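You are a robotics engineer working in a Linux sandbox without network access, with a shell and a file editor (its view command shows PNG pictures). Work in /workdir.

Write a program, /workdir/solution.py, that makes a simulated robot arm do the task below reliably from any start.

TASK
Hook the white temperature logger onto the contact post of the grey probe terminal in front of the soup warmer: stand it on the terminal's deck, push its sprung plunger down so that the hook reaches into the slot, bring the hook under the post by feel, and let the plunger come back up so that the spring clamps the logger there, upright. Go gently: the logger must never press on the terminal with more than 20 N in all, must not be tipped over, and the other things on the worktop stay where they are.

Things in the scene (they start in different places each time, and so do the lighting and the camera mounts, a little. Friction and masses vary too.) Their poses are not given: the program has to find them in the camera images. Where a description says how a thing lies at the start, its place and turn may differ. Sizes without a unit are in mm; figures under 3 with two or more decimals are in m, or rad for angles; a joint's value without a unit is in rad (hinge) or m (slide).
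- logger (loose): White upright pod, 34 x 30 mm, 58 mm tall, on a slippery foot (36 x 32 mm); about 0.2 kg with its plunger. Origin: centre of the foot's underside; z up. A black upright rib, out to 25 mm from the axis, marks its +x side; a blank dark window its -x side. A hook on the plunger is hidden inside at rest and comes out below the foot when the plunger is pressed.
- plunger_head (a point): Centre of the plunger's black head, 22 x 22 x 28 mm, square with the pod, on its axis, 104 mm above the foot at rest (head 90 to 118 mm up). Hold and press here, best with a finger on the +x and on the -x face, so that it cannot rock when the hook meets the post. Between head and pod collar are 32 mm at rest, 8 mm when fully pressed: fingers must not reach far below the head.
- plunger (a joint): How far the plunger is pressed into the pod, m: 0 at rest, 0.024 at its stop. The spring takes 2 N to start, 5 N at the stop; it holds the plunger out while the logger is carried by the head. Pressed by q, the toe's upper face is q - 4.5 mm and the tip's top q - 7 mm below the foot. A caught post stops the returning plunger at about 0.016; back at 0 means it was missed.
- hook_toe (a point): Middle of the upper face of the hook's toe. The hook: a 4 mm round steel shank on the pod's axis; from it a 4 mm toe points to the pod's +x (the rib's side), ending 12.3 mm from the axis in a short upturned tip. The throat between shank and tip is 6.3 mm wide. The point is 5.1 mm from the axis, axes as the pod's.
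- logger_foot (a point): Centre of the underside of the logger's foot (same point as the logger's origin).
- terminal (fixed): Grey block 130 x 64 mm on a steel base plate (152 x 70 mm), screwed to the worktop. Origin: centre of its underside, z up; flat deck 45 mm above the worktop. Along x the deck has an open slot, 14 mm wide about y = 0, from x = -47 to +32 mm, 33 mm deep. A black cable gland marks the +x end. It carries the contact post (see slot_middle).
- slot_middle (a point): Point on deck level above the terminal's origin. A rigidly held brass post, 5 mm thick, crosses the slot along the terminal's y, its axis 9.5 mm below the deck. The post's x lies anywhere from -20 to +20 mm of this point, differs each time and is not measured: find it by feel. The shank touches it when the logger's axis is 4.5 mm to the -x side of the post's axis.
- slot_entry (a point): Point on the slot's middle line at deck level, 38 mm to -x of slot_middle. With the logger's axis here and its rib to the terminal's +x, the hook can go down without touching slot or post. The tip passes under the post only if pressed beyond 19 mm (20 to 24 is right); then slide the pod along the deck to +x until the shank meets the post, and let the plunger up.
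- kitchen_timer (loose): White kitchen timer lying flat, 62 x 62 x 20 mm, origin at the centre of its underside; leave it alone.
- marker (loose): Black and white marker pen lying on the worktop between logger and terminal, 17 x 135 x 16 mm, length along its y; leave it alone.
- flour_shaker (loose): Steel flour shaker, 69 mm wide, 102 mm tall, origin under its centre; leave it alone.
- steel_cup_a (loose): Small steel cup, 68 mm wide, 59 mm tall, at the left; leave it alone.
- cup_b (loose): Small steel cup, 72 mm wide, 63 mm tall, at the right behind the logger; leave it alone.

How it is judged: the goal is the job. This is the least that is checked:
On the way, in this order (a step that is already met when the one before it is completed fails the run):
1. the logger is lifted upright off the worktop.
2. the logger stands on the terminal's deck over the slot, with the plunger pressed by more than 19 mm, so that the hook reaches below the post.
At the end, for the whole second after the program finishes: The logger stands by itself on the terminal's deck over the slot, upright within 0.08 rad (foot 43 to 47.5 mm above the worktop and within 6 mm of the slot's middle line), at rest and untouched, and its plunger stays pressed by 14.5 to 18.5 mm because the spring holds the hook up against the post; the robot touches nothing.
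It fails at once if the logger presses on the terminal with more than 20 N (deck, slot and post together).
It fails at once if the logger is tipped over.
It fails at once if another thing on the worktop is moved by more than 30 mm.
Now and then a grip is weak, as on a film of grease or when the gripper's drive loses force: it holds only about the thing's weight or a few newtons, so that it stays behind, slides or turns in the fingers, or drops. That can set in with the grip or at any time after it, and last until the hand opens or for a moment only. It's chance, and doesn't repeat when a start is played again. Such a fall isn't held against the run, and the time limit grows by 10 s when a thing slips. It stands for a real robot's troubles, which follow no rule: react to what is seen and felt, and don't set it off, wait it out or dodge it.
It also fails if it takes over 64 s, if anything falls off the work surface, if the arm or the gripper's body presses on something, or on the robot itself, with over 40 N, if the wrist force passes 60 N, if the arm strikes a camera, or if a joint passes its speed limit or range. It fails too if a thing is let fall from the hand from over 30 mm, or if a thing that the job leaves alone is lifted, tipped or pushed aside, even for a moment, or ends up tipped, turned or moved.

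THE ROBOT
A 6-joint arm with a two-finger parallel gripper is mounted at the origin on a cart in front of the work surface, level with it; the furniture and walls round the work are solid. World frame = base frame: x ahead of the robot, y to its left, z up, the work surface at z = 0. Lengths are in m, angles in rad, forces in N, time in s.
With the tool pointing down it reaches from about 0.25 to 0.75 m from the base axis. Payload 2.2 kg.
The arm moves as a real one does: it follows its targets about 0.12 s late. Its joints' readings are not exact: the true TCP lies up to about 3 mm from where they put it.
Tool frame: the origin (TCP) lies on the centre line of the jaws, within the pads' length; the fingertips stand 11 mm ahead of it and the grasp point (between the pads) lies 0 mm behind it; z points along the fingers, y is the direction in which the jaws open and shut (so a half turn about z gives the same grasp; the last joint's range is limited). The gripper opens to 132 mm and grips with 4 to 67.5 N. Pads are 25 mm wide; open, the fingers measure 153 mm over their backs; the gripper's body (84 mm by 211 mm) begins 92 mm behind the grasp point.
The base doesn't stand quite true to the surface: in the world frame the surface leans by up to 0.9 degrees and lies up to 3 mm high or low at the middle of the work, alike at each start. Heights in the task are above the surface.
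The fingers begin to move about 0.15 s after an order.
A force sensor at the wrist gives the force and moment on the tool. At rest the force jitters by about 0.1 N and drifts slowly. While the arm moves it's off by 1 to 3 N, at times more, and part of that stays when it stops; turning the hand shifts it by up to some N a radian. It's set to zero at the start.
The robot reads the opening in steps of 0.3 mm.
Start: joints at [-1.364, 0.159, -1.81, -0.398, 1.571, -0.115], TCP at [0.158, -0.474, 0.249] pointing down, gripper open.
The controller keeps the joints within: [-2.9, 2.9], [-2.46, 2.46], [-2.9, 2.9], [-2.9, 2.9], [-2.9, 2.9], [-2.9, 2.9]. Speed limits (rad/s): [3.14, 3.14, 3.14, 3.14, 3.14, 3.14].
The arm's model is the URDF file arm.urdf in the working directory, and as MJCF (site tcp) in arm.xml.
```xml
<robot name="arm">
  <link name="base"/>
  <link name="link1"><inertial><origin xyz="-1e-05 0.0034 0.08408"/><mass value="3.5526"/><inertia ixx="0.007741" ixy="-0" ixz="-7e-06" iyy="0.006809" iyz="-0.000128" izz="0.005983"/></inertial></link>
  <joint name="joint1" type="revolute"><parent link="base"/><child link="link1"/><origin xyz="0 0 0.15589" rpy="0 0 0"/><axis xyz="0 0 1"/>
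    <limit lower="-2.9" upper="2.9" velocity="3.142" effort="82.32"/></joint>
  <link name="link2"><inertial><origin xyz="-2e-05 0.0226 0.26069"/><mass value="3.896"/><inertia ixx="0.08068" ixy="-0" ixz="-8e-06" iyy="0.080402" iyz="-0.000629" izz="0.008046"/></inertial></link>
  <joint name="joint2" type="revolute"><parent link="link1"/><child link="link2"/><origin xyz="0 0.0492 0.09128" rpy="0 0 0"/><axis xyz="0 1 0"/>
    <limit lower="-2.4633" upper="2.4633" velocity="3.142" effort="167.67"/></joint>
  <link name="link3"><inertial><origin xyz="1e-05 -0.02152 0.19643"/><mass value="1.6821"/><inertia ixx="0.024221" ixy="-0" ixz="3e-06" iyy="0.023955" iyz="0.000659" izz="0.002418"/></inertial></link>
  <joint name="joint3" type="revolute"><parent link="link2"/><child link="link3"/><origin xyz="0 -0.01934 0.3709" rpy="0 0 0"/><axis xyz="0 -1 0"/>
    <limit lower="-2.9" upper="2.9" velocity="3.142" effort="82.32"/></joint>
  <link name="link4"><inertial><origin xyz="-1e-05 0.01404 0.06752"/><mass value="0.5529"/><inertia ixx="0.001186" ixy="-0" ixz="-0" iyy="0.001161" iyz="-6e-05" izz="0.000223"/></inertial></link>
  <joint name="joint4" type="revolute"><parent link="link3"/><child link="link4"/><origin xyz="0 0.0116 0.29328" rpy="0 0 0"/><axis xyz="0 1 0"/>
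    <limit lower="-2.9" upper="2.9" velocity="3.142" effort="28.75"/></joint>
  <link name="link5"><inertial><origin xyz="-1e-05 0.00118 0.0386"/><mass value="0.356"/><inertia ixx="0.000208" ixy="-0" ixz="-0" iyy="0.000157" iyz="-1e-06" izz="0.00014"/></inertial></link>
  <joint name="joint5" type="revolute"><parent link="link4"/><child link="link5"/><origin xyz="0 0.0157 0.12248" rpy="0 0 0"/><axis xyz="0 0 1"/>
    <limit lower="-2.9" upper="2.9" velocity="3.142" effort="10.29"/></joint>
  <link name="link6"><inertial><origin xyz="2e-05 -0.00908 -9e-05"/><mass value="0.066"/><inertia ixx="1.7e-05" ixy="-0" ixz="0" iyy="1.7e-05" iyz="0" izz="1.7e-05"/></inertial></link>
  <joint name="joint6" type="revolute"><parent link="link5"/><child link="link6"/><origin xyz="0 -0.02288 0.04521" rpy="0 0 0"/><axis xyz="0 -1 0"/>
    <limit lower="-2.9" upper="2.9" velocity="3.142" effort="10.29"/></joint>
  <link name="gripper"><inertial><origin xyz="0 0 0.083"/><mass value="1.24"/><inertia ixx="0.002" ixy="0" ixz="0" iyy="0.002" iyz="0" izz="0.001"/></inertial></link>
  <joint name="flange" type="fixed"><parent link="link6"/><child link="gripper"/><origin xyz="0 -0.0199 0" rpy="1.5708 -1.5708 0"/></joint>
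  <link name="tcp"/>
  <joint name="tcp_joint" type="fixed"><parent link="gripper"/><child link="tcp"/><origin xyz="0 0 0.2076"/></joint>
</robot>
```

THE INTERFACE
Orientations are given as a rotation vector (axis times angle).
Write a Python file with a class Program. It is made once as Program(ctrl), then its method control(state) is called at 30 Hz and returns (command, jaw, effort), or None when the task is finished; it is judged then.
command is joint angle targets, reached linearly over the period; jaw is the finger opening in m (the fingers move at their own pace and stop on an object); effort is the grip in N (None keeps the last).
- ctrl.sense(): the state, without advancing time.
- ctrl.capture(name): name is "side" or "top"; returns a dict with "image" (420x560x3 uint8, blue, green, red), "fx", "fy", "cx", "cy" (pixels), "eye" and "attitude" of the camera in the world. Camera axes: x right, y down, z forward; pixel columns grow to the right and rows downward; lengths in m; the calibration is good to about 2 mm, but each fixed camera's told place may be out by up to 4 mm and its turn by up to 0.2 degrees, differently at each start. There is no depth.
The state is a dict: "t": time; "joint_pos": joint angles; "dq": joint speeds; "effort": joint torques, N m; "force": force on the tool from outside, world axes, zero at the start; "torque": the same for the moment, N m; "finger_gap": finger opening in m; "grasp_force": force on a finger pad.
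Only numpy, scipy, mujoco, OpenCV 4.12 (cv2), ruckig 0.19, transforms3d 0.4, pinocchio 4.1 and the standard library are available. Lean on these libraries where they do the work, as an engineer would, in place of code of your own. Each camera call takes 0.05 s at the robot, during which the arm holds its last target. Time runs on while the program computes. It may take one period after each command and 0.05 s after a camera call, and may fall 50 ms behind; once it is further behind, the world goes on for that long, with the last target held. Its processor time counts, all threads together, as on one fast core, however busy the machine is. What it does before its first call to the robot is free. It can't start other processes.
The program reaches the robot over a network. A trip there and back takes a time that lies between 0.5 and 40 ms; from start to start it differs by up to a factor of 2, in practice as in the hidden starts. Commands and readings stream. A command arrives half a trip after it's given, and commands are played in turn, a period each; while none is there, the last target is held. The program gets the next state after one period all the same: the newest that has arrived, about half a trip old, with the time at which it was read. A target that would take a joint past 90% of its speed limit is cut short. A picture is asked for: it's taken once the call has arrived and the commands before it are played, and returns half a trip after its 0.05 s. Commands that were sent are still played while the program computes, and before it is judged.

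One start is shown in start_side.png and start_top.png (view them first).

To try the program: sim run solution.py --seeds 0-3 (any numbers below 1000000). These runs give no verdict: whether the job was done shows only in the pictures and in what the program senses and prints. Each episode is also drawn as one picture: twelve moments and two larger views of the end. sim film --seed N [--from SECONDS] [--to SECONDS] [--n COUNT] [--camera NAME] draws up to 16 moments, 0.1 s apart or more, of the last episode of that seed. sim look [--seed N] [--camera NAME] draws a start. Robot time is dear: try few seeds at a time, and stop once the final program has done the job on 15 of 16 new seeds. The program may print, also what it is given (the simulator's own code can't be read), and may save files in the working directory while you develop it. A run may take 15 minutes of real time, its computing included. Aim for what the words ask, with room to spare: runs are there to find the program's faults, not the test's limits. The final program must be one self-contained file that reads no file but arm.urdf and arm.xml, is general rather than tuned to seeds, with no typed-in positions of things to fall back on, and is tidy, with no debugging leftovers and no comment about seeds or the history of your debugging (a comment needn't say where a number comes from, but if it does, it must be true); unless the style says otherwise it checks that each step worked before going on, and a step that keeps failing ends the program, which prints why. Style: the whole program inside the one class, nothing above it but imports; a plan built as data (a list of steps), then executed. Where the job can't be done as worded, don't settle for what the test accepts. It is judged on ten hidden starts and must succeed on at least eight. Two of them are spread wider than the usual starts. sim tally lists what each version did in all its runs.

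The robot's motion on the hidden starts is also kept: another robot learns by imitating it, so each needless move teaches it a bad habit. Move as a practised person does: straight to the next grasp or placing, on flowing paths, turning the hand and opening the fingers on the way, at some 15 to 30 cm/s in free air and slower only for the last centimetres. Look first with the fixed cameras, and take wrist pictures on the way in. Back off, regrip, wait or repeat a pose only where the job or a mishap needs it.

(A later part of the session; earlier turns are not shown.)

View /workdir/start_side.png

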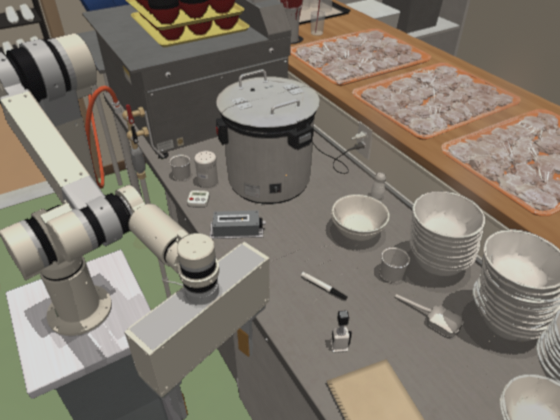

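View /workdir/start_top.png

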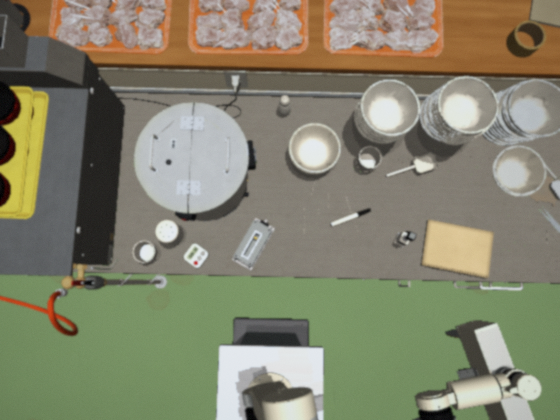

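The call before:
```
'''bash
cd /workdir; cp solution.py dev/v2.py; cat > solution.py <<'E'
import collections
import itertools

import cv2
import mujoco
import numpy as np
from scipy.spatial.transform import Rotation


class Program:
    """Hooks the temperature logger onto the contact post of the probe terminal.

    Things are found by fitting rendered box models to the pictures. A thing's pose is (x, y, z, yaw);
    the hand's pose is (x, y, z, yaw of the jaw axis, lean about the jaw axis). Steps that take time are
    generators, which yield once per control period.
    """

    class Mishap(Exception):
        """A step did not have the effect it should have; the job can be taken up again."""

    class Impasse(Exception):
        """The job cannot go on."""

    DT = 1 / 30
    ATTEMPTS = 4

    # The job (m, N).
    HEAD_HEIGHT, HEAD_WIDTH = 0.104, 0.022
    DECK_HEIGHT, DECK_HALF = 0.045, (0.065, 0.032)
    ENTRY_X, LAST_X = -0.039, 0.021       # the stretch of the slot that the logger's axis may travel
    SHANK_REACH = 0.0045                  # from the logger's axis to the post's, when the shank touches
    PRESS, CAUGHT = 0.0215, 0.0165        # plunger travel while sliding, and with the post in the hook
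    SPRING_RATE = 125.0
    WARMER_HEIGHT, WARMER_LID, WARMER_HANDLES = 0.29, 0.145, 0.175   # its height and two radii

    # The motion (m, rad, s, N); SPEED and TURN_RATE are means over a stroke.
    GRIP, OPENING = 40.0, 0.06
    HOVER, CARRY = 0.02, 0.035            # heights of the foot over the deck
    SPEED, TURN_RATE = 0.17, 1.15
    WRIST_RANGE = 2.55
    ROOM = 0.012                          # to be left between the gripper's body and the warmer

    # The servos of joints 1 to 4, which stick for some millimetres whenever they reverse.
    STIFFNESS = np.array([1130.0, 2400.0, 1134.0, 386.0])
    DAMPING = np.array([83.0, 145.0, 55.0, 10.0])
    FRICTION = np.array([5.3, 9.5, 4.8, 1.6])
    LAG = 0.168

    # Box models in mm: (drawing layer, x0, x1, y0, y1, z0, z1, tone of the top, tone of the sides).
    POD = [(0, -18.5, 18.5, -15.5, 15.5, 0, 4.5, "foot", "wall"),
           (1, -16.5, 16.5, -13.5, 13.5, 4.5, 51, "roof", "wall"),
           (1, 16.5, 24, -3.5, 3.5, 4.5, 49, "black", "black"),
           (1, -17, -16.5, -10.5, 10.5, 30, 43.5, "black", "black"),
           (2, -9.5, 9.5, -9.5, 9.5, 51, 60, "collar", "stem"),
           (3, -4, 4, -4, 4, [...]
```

View /workdir/pics/a.png

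```text
40
0 0.40 [ 0.482 -0.301  0.     1.459] [ 0.514 -0.108  0.     0.086] sc [0.863 0.808] margin 0.15 side 0.08 [0.71 0.58] seen 1.0 rise 42.9 post -16 [0.66 0.22] lean 0.00 lead 0.0 T 1.8 room 118
1 0.40 [ 0.525 -0.197  0.     3.236] [ 0.555 -0.068 -0.     5.789] sc [0.773 0.809] margin 0.21 side 0.10 [0.84 0.63] seen 1.0 rise 42.0 post 12 [0.665 0.22 ] lean 0.00 lead 0.0 T 2.6 room 66
2 0.39 [ 0.626 -0.319  0.     2.014] [ 0.517 -0.12   0.001  5.875] sc [0.691 0.815] margin 0.19 side 0.12 [0.69 0.48] seen 1.0 rise 42.8 post 4 [0.665 0.225] lean 0.00 lead 0.0 T 2.7 room 151
3 0.38 [ 0.628 -0.24   0.     0.473] [ 0.567 -0.008 -0.002  0.45 ] sc [0.58  0.727] margin 0.16 side 0.11 [0.87 0.64] seen 1.0 rise 43.6 post -8 [0.66  0.225] lean -0.40 lead 0.0 T 1.7 room 29
4 0.38 [ 0.461 -0.271  0.     4.531] [ 0.554 -0.047  0.     6.067] sc [0.688 0.83 ] margin 0.07 side 0.11 [0.82 0.59] seen 1.0 rise 45.8 post -18 [0.66 0.22] lean 0.00 lead 0.0 T 1.8 room 66
5 0.38 [ 0.483 -0.185  0.     6.07 ] [ 0.641  0.012 -0.001  5.857] sc [0.9   0.935] margin 0.32 side 0.17 [0.73 0.48] seen 1.0 rise 43.5 post 4 [0.655 0.22 ] lean -0.35 lead 0.0 T 1.8 room 13
6 0.38 [ 0.598 -0.297  0.     2.457] [ 0.461 -0.116  0.001  6.163] sc [0.813 0.882] margin 0.29 side 0.18 [0.78 0.61] seen 0.8 rise 44.1 post 20 [0.66 0.22] lean 0.00 lead 0.0 T 2.8 room 139
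7 0.38 [ 0.636 -0.324  0.     2.698] [ 0.572  0.01  -0.     6.008] sc [0.887 0.87 ] margin 0.21 side 0.12 [0.89 0.65] seen 1.0 rise 43.1 post -8 [0.66  0.225] lean 0.00 lead 0.0 T 3.2 room 15
8 0.38 [ 0.602 -0.318  0.     1.194] [ 0.534 -0.093  0.002  5.811] sc [0.63 0.7 ] margin 0.11 side 0.06 [0.66 0.51] seen 1.0 rise 42.6 post -14 [0.655 0.22 ] lean 0.00 lead 0.0 T 2.1 room 117
9 0.39 [ 0.404 -0.273  0.     5.144] [ 0.579 -0.189  0.001  5.936] sc [0.581 0.839] margin 0.12 side 0.13 [0.85 0.62] seen 1.0 rise 44.5 post 0 [0.66 0.22] lean 0.00 lead 0.0 T 1.4 room 195
10 0.38 [ 0.463 -0.367  0.     0.035] [ 0.475 -0.01  -0.001  0.284] sc [0.841 0.886] margin 0.27 side 0.15 [0.74 0.6 ] seen 1.0 rise 42.8 post 15 [0.66 0.22] lean -0.25 lead 0.0 T 2.4 room 56
11 0.38 [ 0.589 -0.196  0.     1.91 ] [ 0.601 -0.069 -0.     0.418] sc [0.528 0.68 ] margin 0.25 side 0.13 [0.66 0.63] seen 1.0 rise 44.9 post 8 [0.665 0.225] lean 0.00 lead 0.0 T 1.8 room 55
12 0.38 [ 0.616 -0.155  0.     3.079] [ 0.456 -0.1   -0.001  5.969] sc [0.77  0.837] margin 0.19 side 0.11 [0.85 0.61] seen 1.0 rise 45.5 post -6 [0.66  0.225] lean 0.00 lead 0.0 T 2.9 room 83
13 0.38 [ 0.611 -0.302  0.     5.361] [ 0.522  0.032 -0.002  5.818] sc [0.672 0.849] margin 0.21 side 0.14 [0.84 0.63] seen 1.0 rise 44.1 post -14 [0.655 0.225] lean 0.00 lead 0.0 T 2.5 room 15
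14 0.38 [ 0.555 -0.263  0.     0.712] [ 0.487 -0.069 -0.     6.051] sc [0.869 0.941] margin 0.39 side 0.17 [0.83 0.69] seen 1.0 rise 45.2 post -17 [0.665 0.22 ] lean 0.00 lead 0.0 T 1.7 room 108
15 0.37 [ 0.562 -0.336  0.     4.31 ] [ 0.617 -0.026 -0.001  5.831] sc [0.639 0.869] margin 0.11 side 0.13 [0.75 0.53] seen 1.0 rise 42.1 post 3 [0.66  0.225] lean 0.00 lead 0.0 T 2.3 room 28
16 0.38 [ 0.533 -0.344  0.     3.626] [ 0.532  0.059 -0.001  5.865] sc [0.76  0.888] margin 0.15 side 0.13 [0.72 0.56] seen 1.0 rise 45.7 post 19 [0.66  0.225] lean 0.30 lead 0.0 T 2.8 room 16
17 0.37 [ 0.492 -0.339  0.     1.158] [ 0.498 -0.006 -0.001  0.32 ] sc [0.746 0.754] margin 0.24 side 0.13 [0.82 0.7 ] seen 1.0 rise 41.6 post -4 [0.66  0.225] lean -0.35 lead 0.0 T 2.2 room 52
18 0.38 [ 0.524 -0.362  0.     5.685] [ 0.546  0.002 -0.001  0.037] sc [0.73  0.874] margin 0.22 side 0.15 [0.82 0.59] seen 1.0 rise 45.4 post -1 [0.66  0.225] lean -0.15 lead 0.0 T 2.5 room 24
19 0.38 [ 0.509 -0.307  0.     0.422] [ 0.545 -0.019  0.001  6.123] sc [0.681 0.782] margin 0.19 side 0.08 [0.81 0.64] seen 1.0 rise 42.6 post 5 [0.66 0.22] lean 0.00 lead 0.0 T 2.1 room 37
20 0.37 [ 0.405 -0.279  0.     4.065] [ 0.51  -0.044  0.001  0.027] sc [0.633 0.711] margin 0.10 side 0.14 [0.77 0.7 ] seen 1.0 rise 40.7 post -4 [0.655 0.215] lean 0.00 lead 0.0 T 2.3 room 55
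21 0.39 [ 0.576 -0.358  0.     5.087] [ 0.59  -0.145 -0.002  5.88 ] sc [0.572 0.822] margin 0.07 side 0.11 [0.74 0.6 ] seen 1.0 rise 43.9 post 5 [0.665 0.225] lean 0.00 lead 0.0 T 1.7 room 152
22 0.38 [ 0.536 -0.203  0.     5.82 ] [ 0.479 -0.013  0.     0.15 ] sc [0.816 0.892] margin 0.29 side 0.19 [0.83 0.63] seen 1.0 rise 43.0 post -2 [0.66 0.22] lean -0.05 lead 0.0 T 1.6 room 46
23 0.38 [ 0.573 -0.303  0.     2.594] [ 0.514 -0.131  0.     5.892] sc [0.67  0.893] margin 0.19 side 0.13 [0.79 0.61] seen 1.0 rise 43.7 post 6 [0.66  0.225] lean 0.00 lead 0.0 T 3.2 room 140
24 0.38 [ 0.56  -0.233  0.     4.182] [ 0.476 -0.1   -0.003  0.02 ] sc [0.629 0.874] margin 0.33 side 0.14 [0.69 0.63] seen 1.0 rise 43.3 post 2 [0.655 0.23 ] lean 0.00 lead 0.0 T 2.2 room 133
25 0.38 [ 0.547 -0.425  0.     4.348] [ 0.578 -0.125  0.002  0.131] sc [0.704 0.799] margin 0.23 side 0.11 [0.74 0.66] seen 1.0 rise 43.4 post 5 [0.66 0.22] lean 0.00 lead 0.0 T 2.1 room 120
26 0.39 [ 0.531 -0.372  0.     0.092] [ 0.524 -0.165 -0.001  0.213] sc [0.81 0.8 ] margin 0.29 side 0.14 [0.84 0.66] seen 1.0 rise 44.5 post 13 [0.655 0.225] lean 0.00 lead 0.0 T 1.5 room 168
27 0.39 [ 0.606 -0.374  0.     0.476] [0.481 0.011 0.    6.114] sc [0.606 0.887] margin 0.20 side 0.13 [0.81 0.67] seen 1.0 rise 45.2 post 17 [0.665 0.22 ] lean 0.00 lead 0.0 T 2.9 room 35
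28 0.39 [ 0.519 -0.366  0.     4.211] [ 0.588 -0.112 -0.     0.473] sc [0.815 0.893] margin 0.17 side 0.14 [0.86 0.62] seen 1.0 rise 45.2 post 4 [0.655 0.225] lean 0.00 lead 0.0 T 2.6 room 95
29 0.39 [ 0.518 -0.164  0.     3.799] [ 0.483  0.044 -0.001  0.24 ] sc [0.433 0.786] margin 0.32 side 0.13 [0.83 0.68] seen 1.0 rise 43.7 post -1 [0.66  0.225] lean 0.40 lead 0.0 T 2.7 room 23
30 0.39 [ 0.644 -0.243  0.     4.659] [ 0.472 -0.138  0.001  0.099] sc [0.611 0.732] margin 0.12 side 0.08 [0.76 0.54] seen 0.6 rise 44.0 post 11 [0.655 0.215] lean 0.00 lead 0.0 T 1.8 room 153
31 0.39 [ 0.481 -0.422  0.     3.143] [ 0.57  -0.084 -0.002  0.498] sc [0.528 0.758] margin 0.01 side 0.01 [0.82 0.65] seen 1.0 rise 42.5 post 4 [0.665 0.225] lean 0.00 lead 0.0 T 3.5 room 72
32 0.39 [ 0.559 -0.407  0.     2.933] [ 0.461  0.025 -0.001  0.468] sc [0.749 0.923] margin 0.28 side 0.13 [0.84 0.59] seen 1.0 rise 45.0 post -14 [0.665 0.23 ] lean -0.40 lead 0.0 T 3.1 room 51
33 0.38 [ 0.392 -0.384  0.     4.786] [ 0.583 -0.111 -0.     6.189] sc [0.839 0.808] margin 0.17 side 0.10 [0.87 0.59] seen 1.0 rise 41.5 post -12 [0.66  0.225] lean 0.00 lead 0.0 T 2.2 room 125
34 0.39 [ 0.591 -0.312  0.     3.027] [ 0.474 -0.134  0.001  0.156] sc [0.723 0.872] margin 0.28 side 0.13 [0.9  0.74] seen 1.0 rise 44.9 post 0 [0.66  0.215] lean 0.00 lead 0.0 T 3.3 room 148
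35 0.39 [ 0.548 -0.226  0.     5.276] [ 0.546 -0.121 -0.001  0.444] sc [0.805 0.756] margin 0.24 side 0.16 [0.89 0.69] seen 1.0 rise 43.8 post -16 [0.66  0.225] lean 0.00 lead 0.0 T 1.6 room 114
36 0.38 [ 0.519 -0.229  0.     3.28 ] [ 0.504  0.057 -0.     5.785] sc [0.865 0.902] margin 0.27 side 0.12 [0.86 0.7 ] seen 1.0 rise 41.0 post -7 [0.665 0.225] lean 0.05 lead 0.0 T 2.5 room 12
37 0.39 [ 0.479 -0.341  0.     3.73 ] [0.562 0.003 0.001 6.186] sc [0.807 0.912] margin 0.35 side 0.14 [0.87 0.64] seen 1.0 rise 41.8 post 7 [0.655 0.22 ] lean 0.05 lead 0.0 T 2.5 room 13
38 0.40 [ 0.46  -0.24   0.     5.329] [ 0.515 -0.004 -0.     0.131] sc [0.72  0.704] margin 0.23 side 0.14 [0.85 0.61] seen 1.0 rise 44.2 post 17 [0.665 0.225] lean -0.20 lead 0.0 T 1.7 room 41
39 0.39 [ 0.602 -0.37   0.     5.008] [ 0.474 -0.053  0.     6.091] sc [0.83  0.872] margin 0.27 side 0.14 [0.82 0.63] seen 1.0 rise 44.1 post 3 [0.66 0.22] lean 0.00 lead 0.0 T 2.5 room 94
40 SECOND LOOK [ 0.562 -0.117  0.     0.332]
41 0.39 [ 0.543 -0.36   0.     4.998] [ 0.546 -0.118  0.003  5.839] sc [0.813 0.911] margin 0.28 side 0.16 [0.83 0.61] seen 1.0 rise 42.6 post 7 [0.655 0.215] lean 0.00 lead 0.0 T 1.9 room 131
42 0.39 [ 0.518 -0.35   0.     3.792] [ 0.528  0.032 -0.001  5.826] sc [0.69  0.948] margin 0.10 side 0.15 [0.78 0.65] seen 1.0 rise 42.5 post -15 [0.66  0.225] lean 0.00 lead 0.0 T 2.7 room 15
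43 0.39 [ 0.55  -0.218  0.     4.659] [0.524 0.031 0.002 0.191] sc [0.673 0.822] margin 0.21 side 0.11 [0.77 0.69] seen 1.0 rise 43.0 post -17 [0.665 0.22 ] lean 0.40 lead 0.0 T 1.9 room 15
44 0.39 [ 0.426 -0.407  0.     1.488] [0.508 0.021 0.002 0.123] sc [0.75  0.841] margin 0.21 side 0.14 [0.76 0.71] seen 1.0 rise 40.8 post -8 [0.665 0.22 ] lean -0.40 lead 0.0 T 2.9 room 34
45 0.40 [ 0.584 -0.297  0.     5.881] [ 0.47  -0.143 -0.001  0.472] sc [0.755 0.815] margin 0.14 side 0.11 [0.76 0.71] seen 0.7 rise 44.3 post -14 [0.665 0.22 ] lean 0.00 lead 0.0 T 1.5 room 158
46 0.39 [ 0.461 -0.362  0.     5.575] [ 0.542 -0.056 -0.001  5.887] sc [0.902 0.92 ] margin 0.29 side 0.20 [0.78 0.61] seen 1.0 rise 42.7 post 19 [0.665 0.225] lean 0.00 lead 0.0 T 2.2 room 90
47 0.40 [ 0.513 -0.378  0.     4.948] [ 0.481 -0.145  0.002 -0.012] sc [0.674 0.817] margin 0.11 side 0.11 [0.87 0.69] seen 0.8 rise 46.2 post 0 [0.66 0.22] lean 0.00 lead 0.0 T 1.8 room 167
48 0.39 [ 0.592 -0.236  0.     0.108] [ 0.463 -0.008  0.002  0.201] sc [0.721 0.816] margin 0.14 side 0.08 [0.8  0.74] seen 1.0 rise 42.9 post 5 [0.665 0.22 ] lean -0.10 lead 0.0 T 2.0 room 57
49 0.38 [ 0.467 -0.21   0.     1.302] [ 0.555 -0.066  0.     0.129] sc [0.683 0.838] margin 0.31 side 0.14 [0.89 0.68] seen 1.0 rise 45.5 post 6 [0.66 0.22] lean 0.00 lead 0.0 T 1.6 room 64
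50 0.39 [ 0.475 -0.314  0.     5.968] [ 0.584 -0.139  0.001  0.469] sc [0.717 0.793] margin 0.23 side 0.18 [0.74 0.57] seen 1.0 rise 42.4 post -10 [0.655 0.22 ] lean 0.00 lead 0.0 T 1.4 room 118
51 0.40 [ 0.48 -0.33  0.    0.18] [ 0.566 -0.014 -0.     5.995] sc [0.817 0.74 ] margin 0.21 side 0.12 [0.84 0.63] seen 1.0 rise 43.1 post 11 [0.66  0.225] lean 0.00 lead 0.0 T 2.3 room 39
52 0.42 [ 0.51  -0.219  0.     4.891] [ 0.467 -0.081  0.002  5.793] sc [0.632 0.809] margin 0.19 side 0.10 [0.81 0.64] seen 1.0 rise 43.0 post 2 [0.66 0.22] lean 0.00 lead 0.0 T 1.4 room 140
53 0.41 [ 0.625 -0.204  0.     0.486] [ 0.489 -0.014  0.001  0.314] sc [0.65  0.783] margin 0.17 side 0.12 [0.87 0.69] seen 1.0 rise 45.6 post 0 [0.66 0.22] lean -0.30 lead 0.0 T 1.8 room 55
54 0.40 [ 0.509 -0.066  0.     3.75 ] [ 0.489  0.036 -0.     0.074] sc [0.707 0.81 ] margin 0.30 side 0.11 [0.83 0.63] seen 1.0 rise 44.1 post -17 [0.665 0.22 ] lean 0.40 lead 0.0 T 2.6 room 15
55 0.40 [ 0.562 -0.246  0.     1.046] [0.63  0.021 0.001 6.004] sc [0.669 0.847] margin 0.27 side 0.13 [0.71 0.58] seen 1.0 rise 42.6 post 1 [0.66 0.22] lean -0.35 lead 0.0 T 2.0 room 17
```

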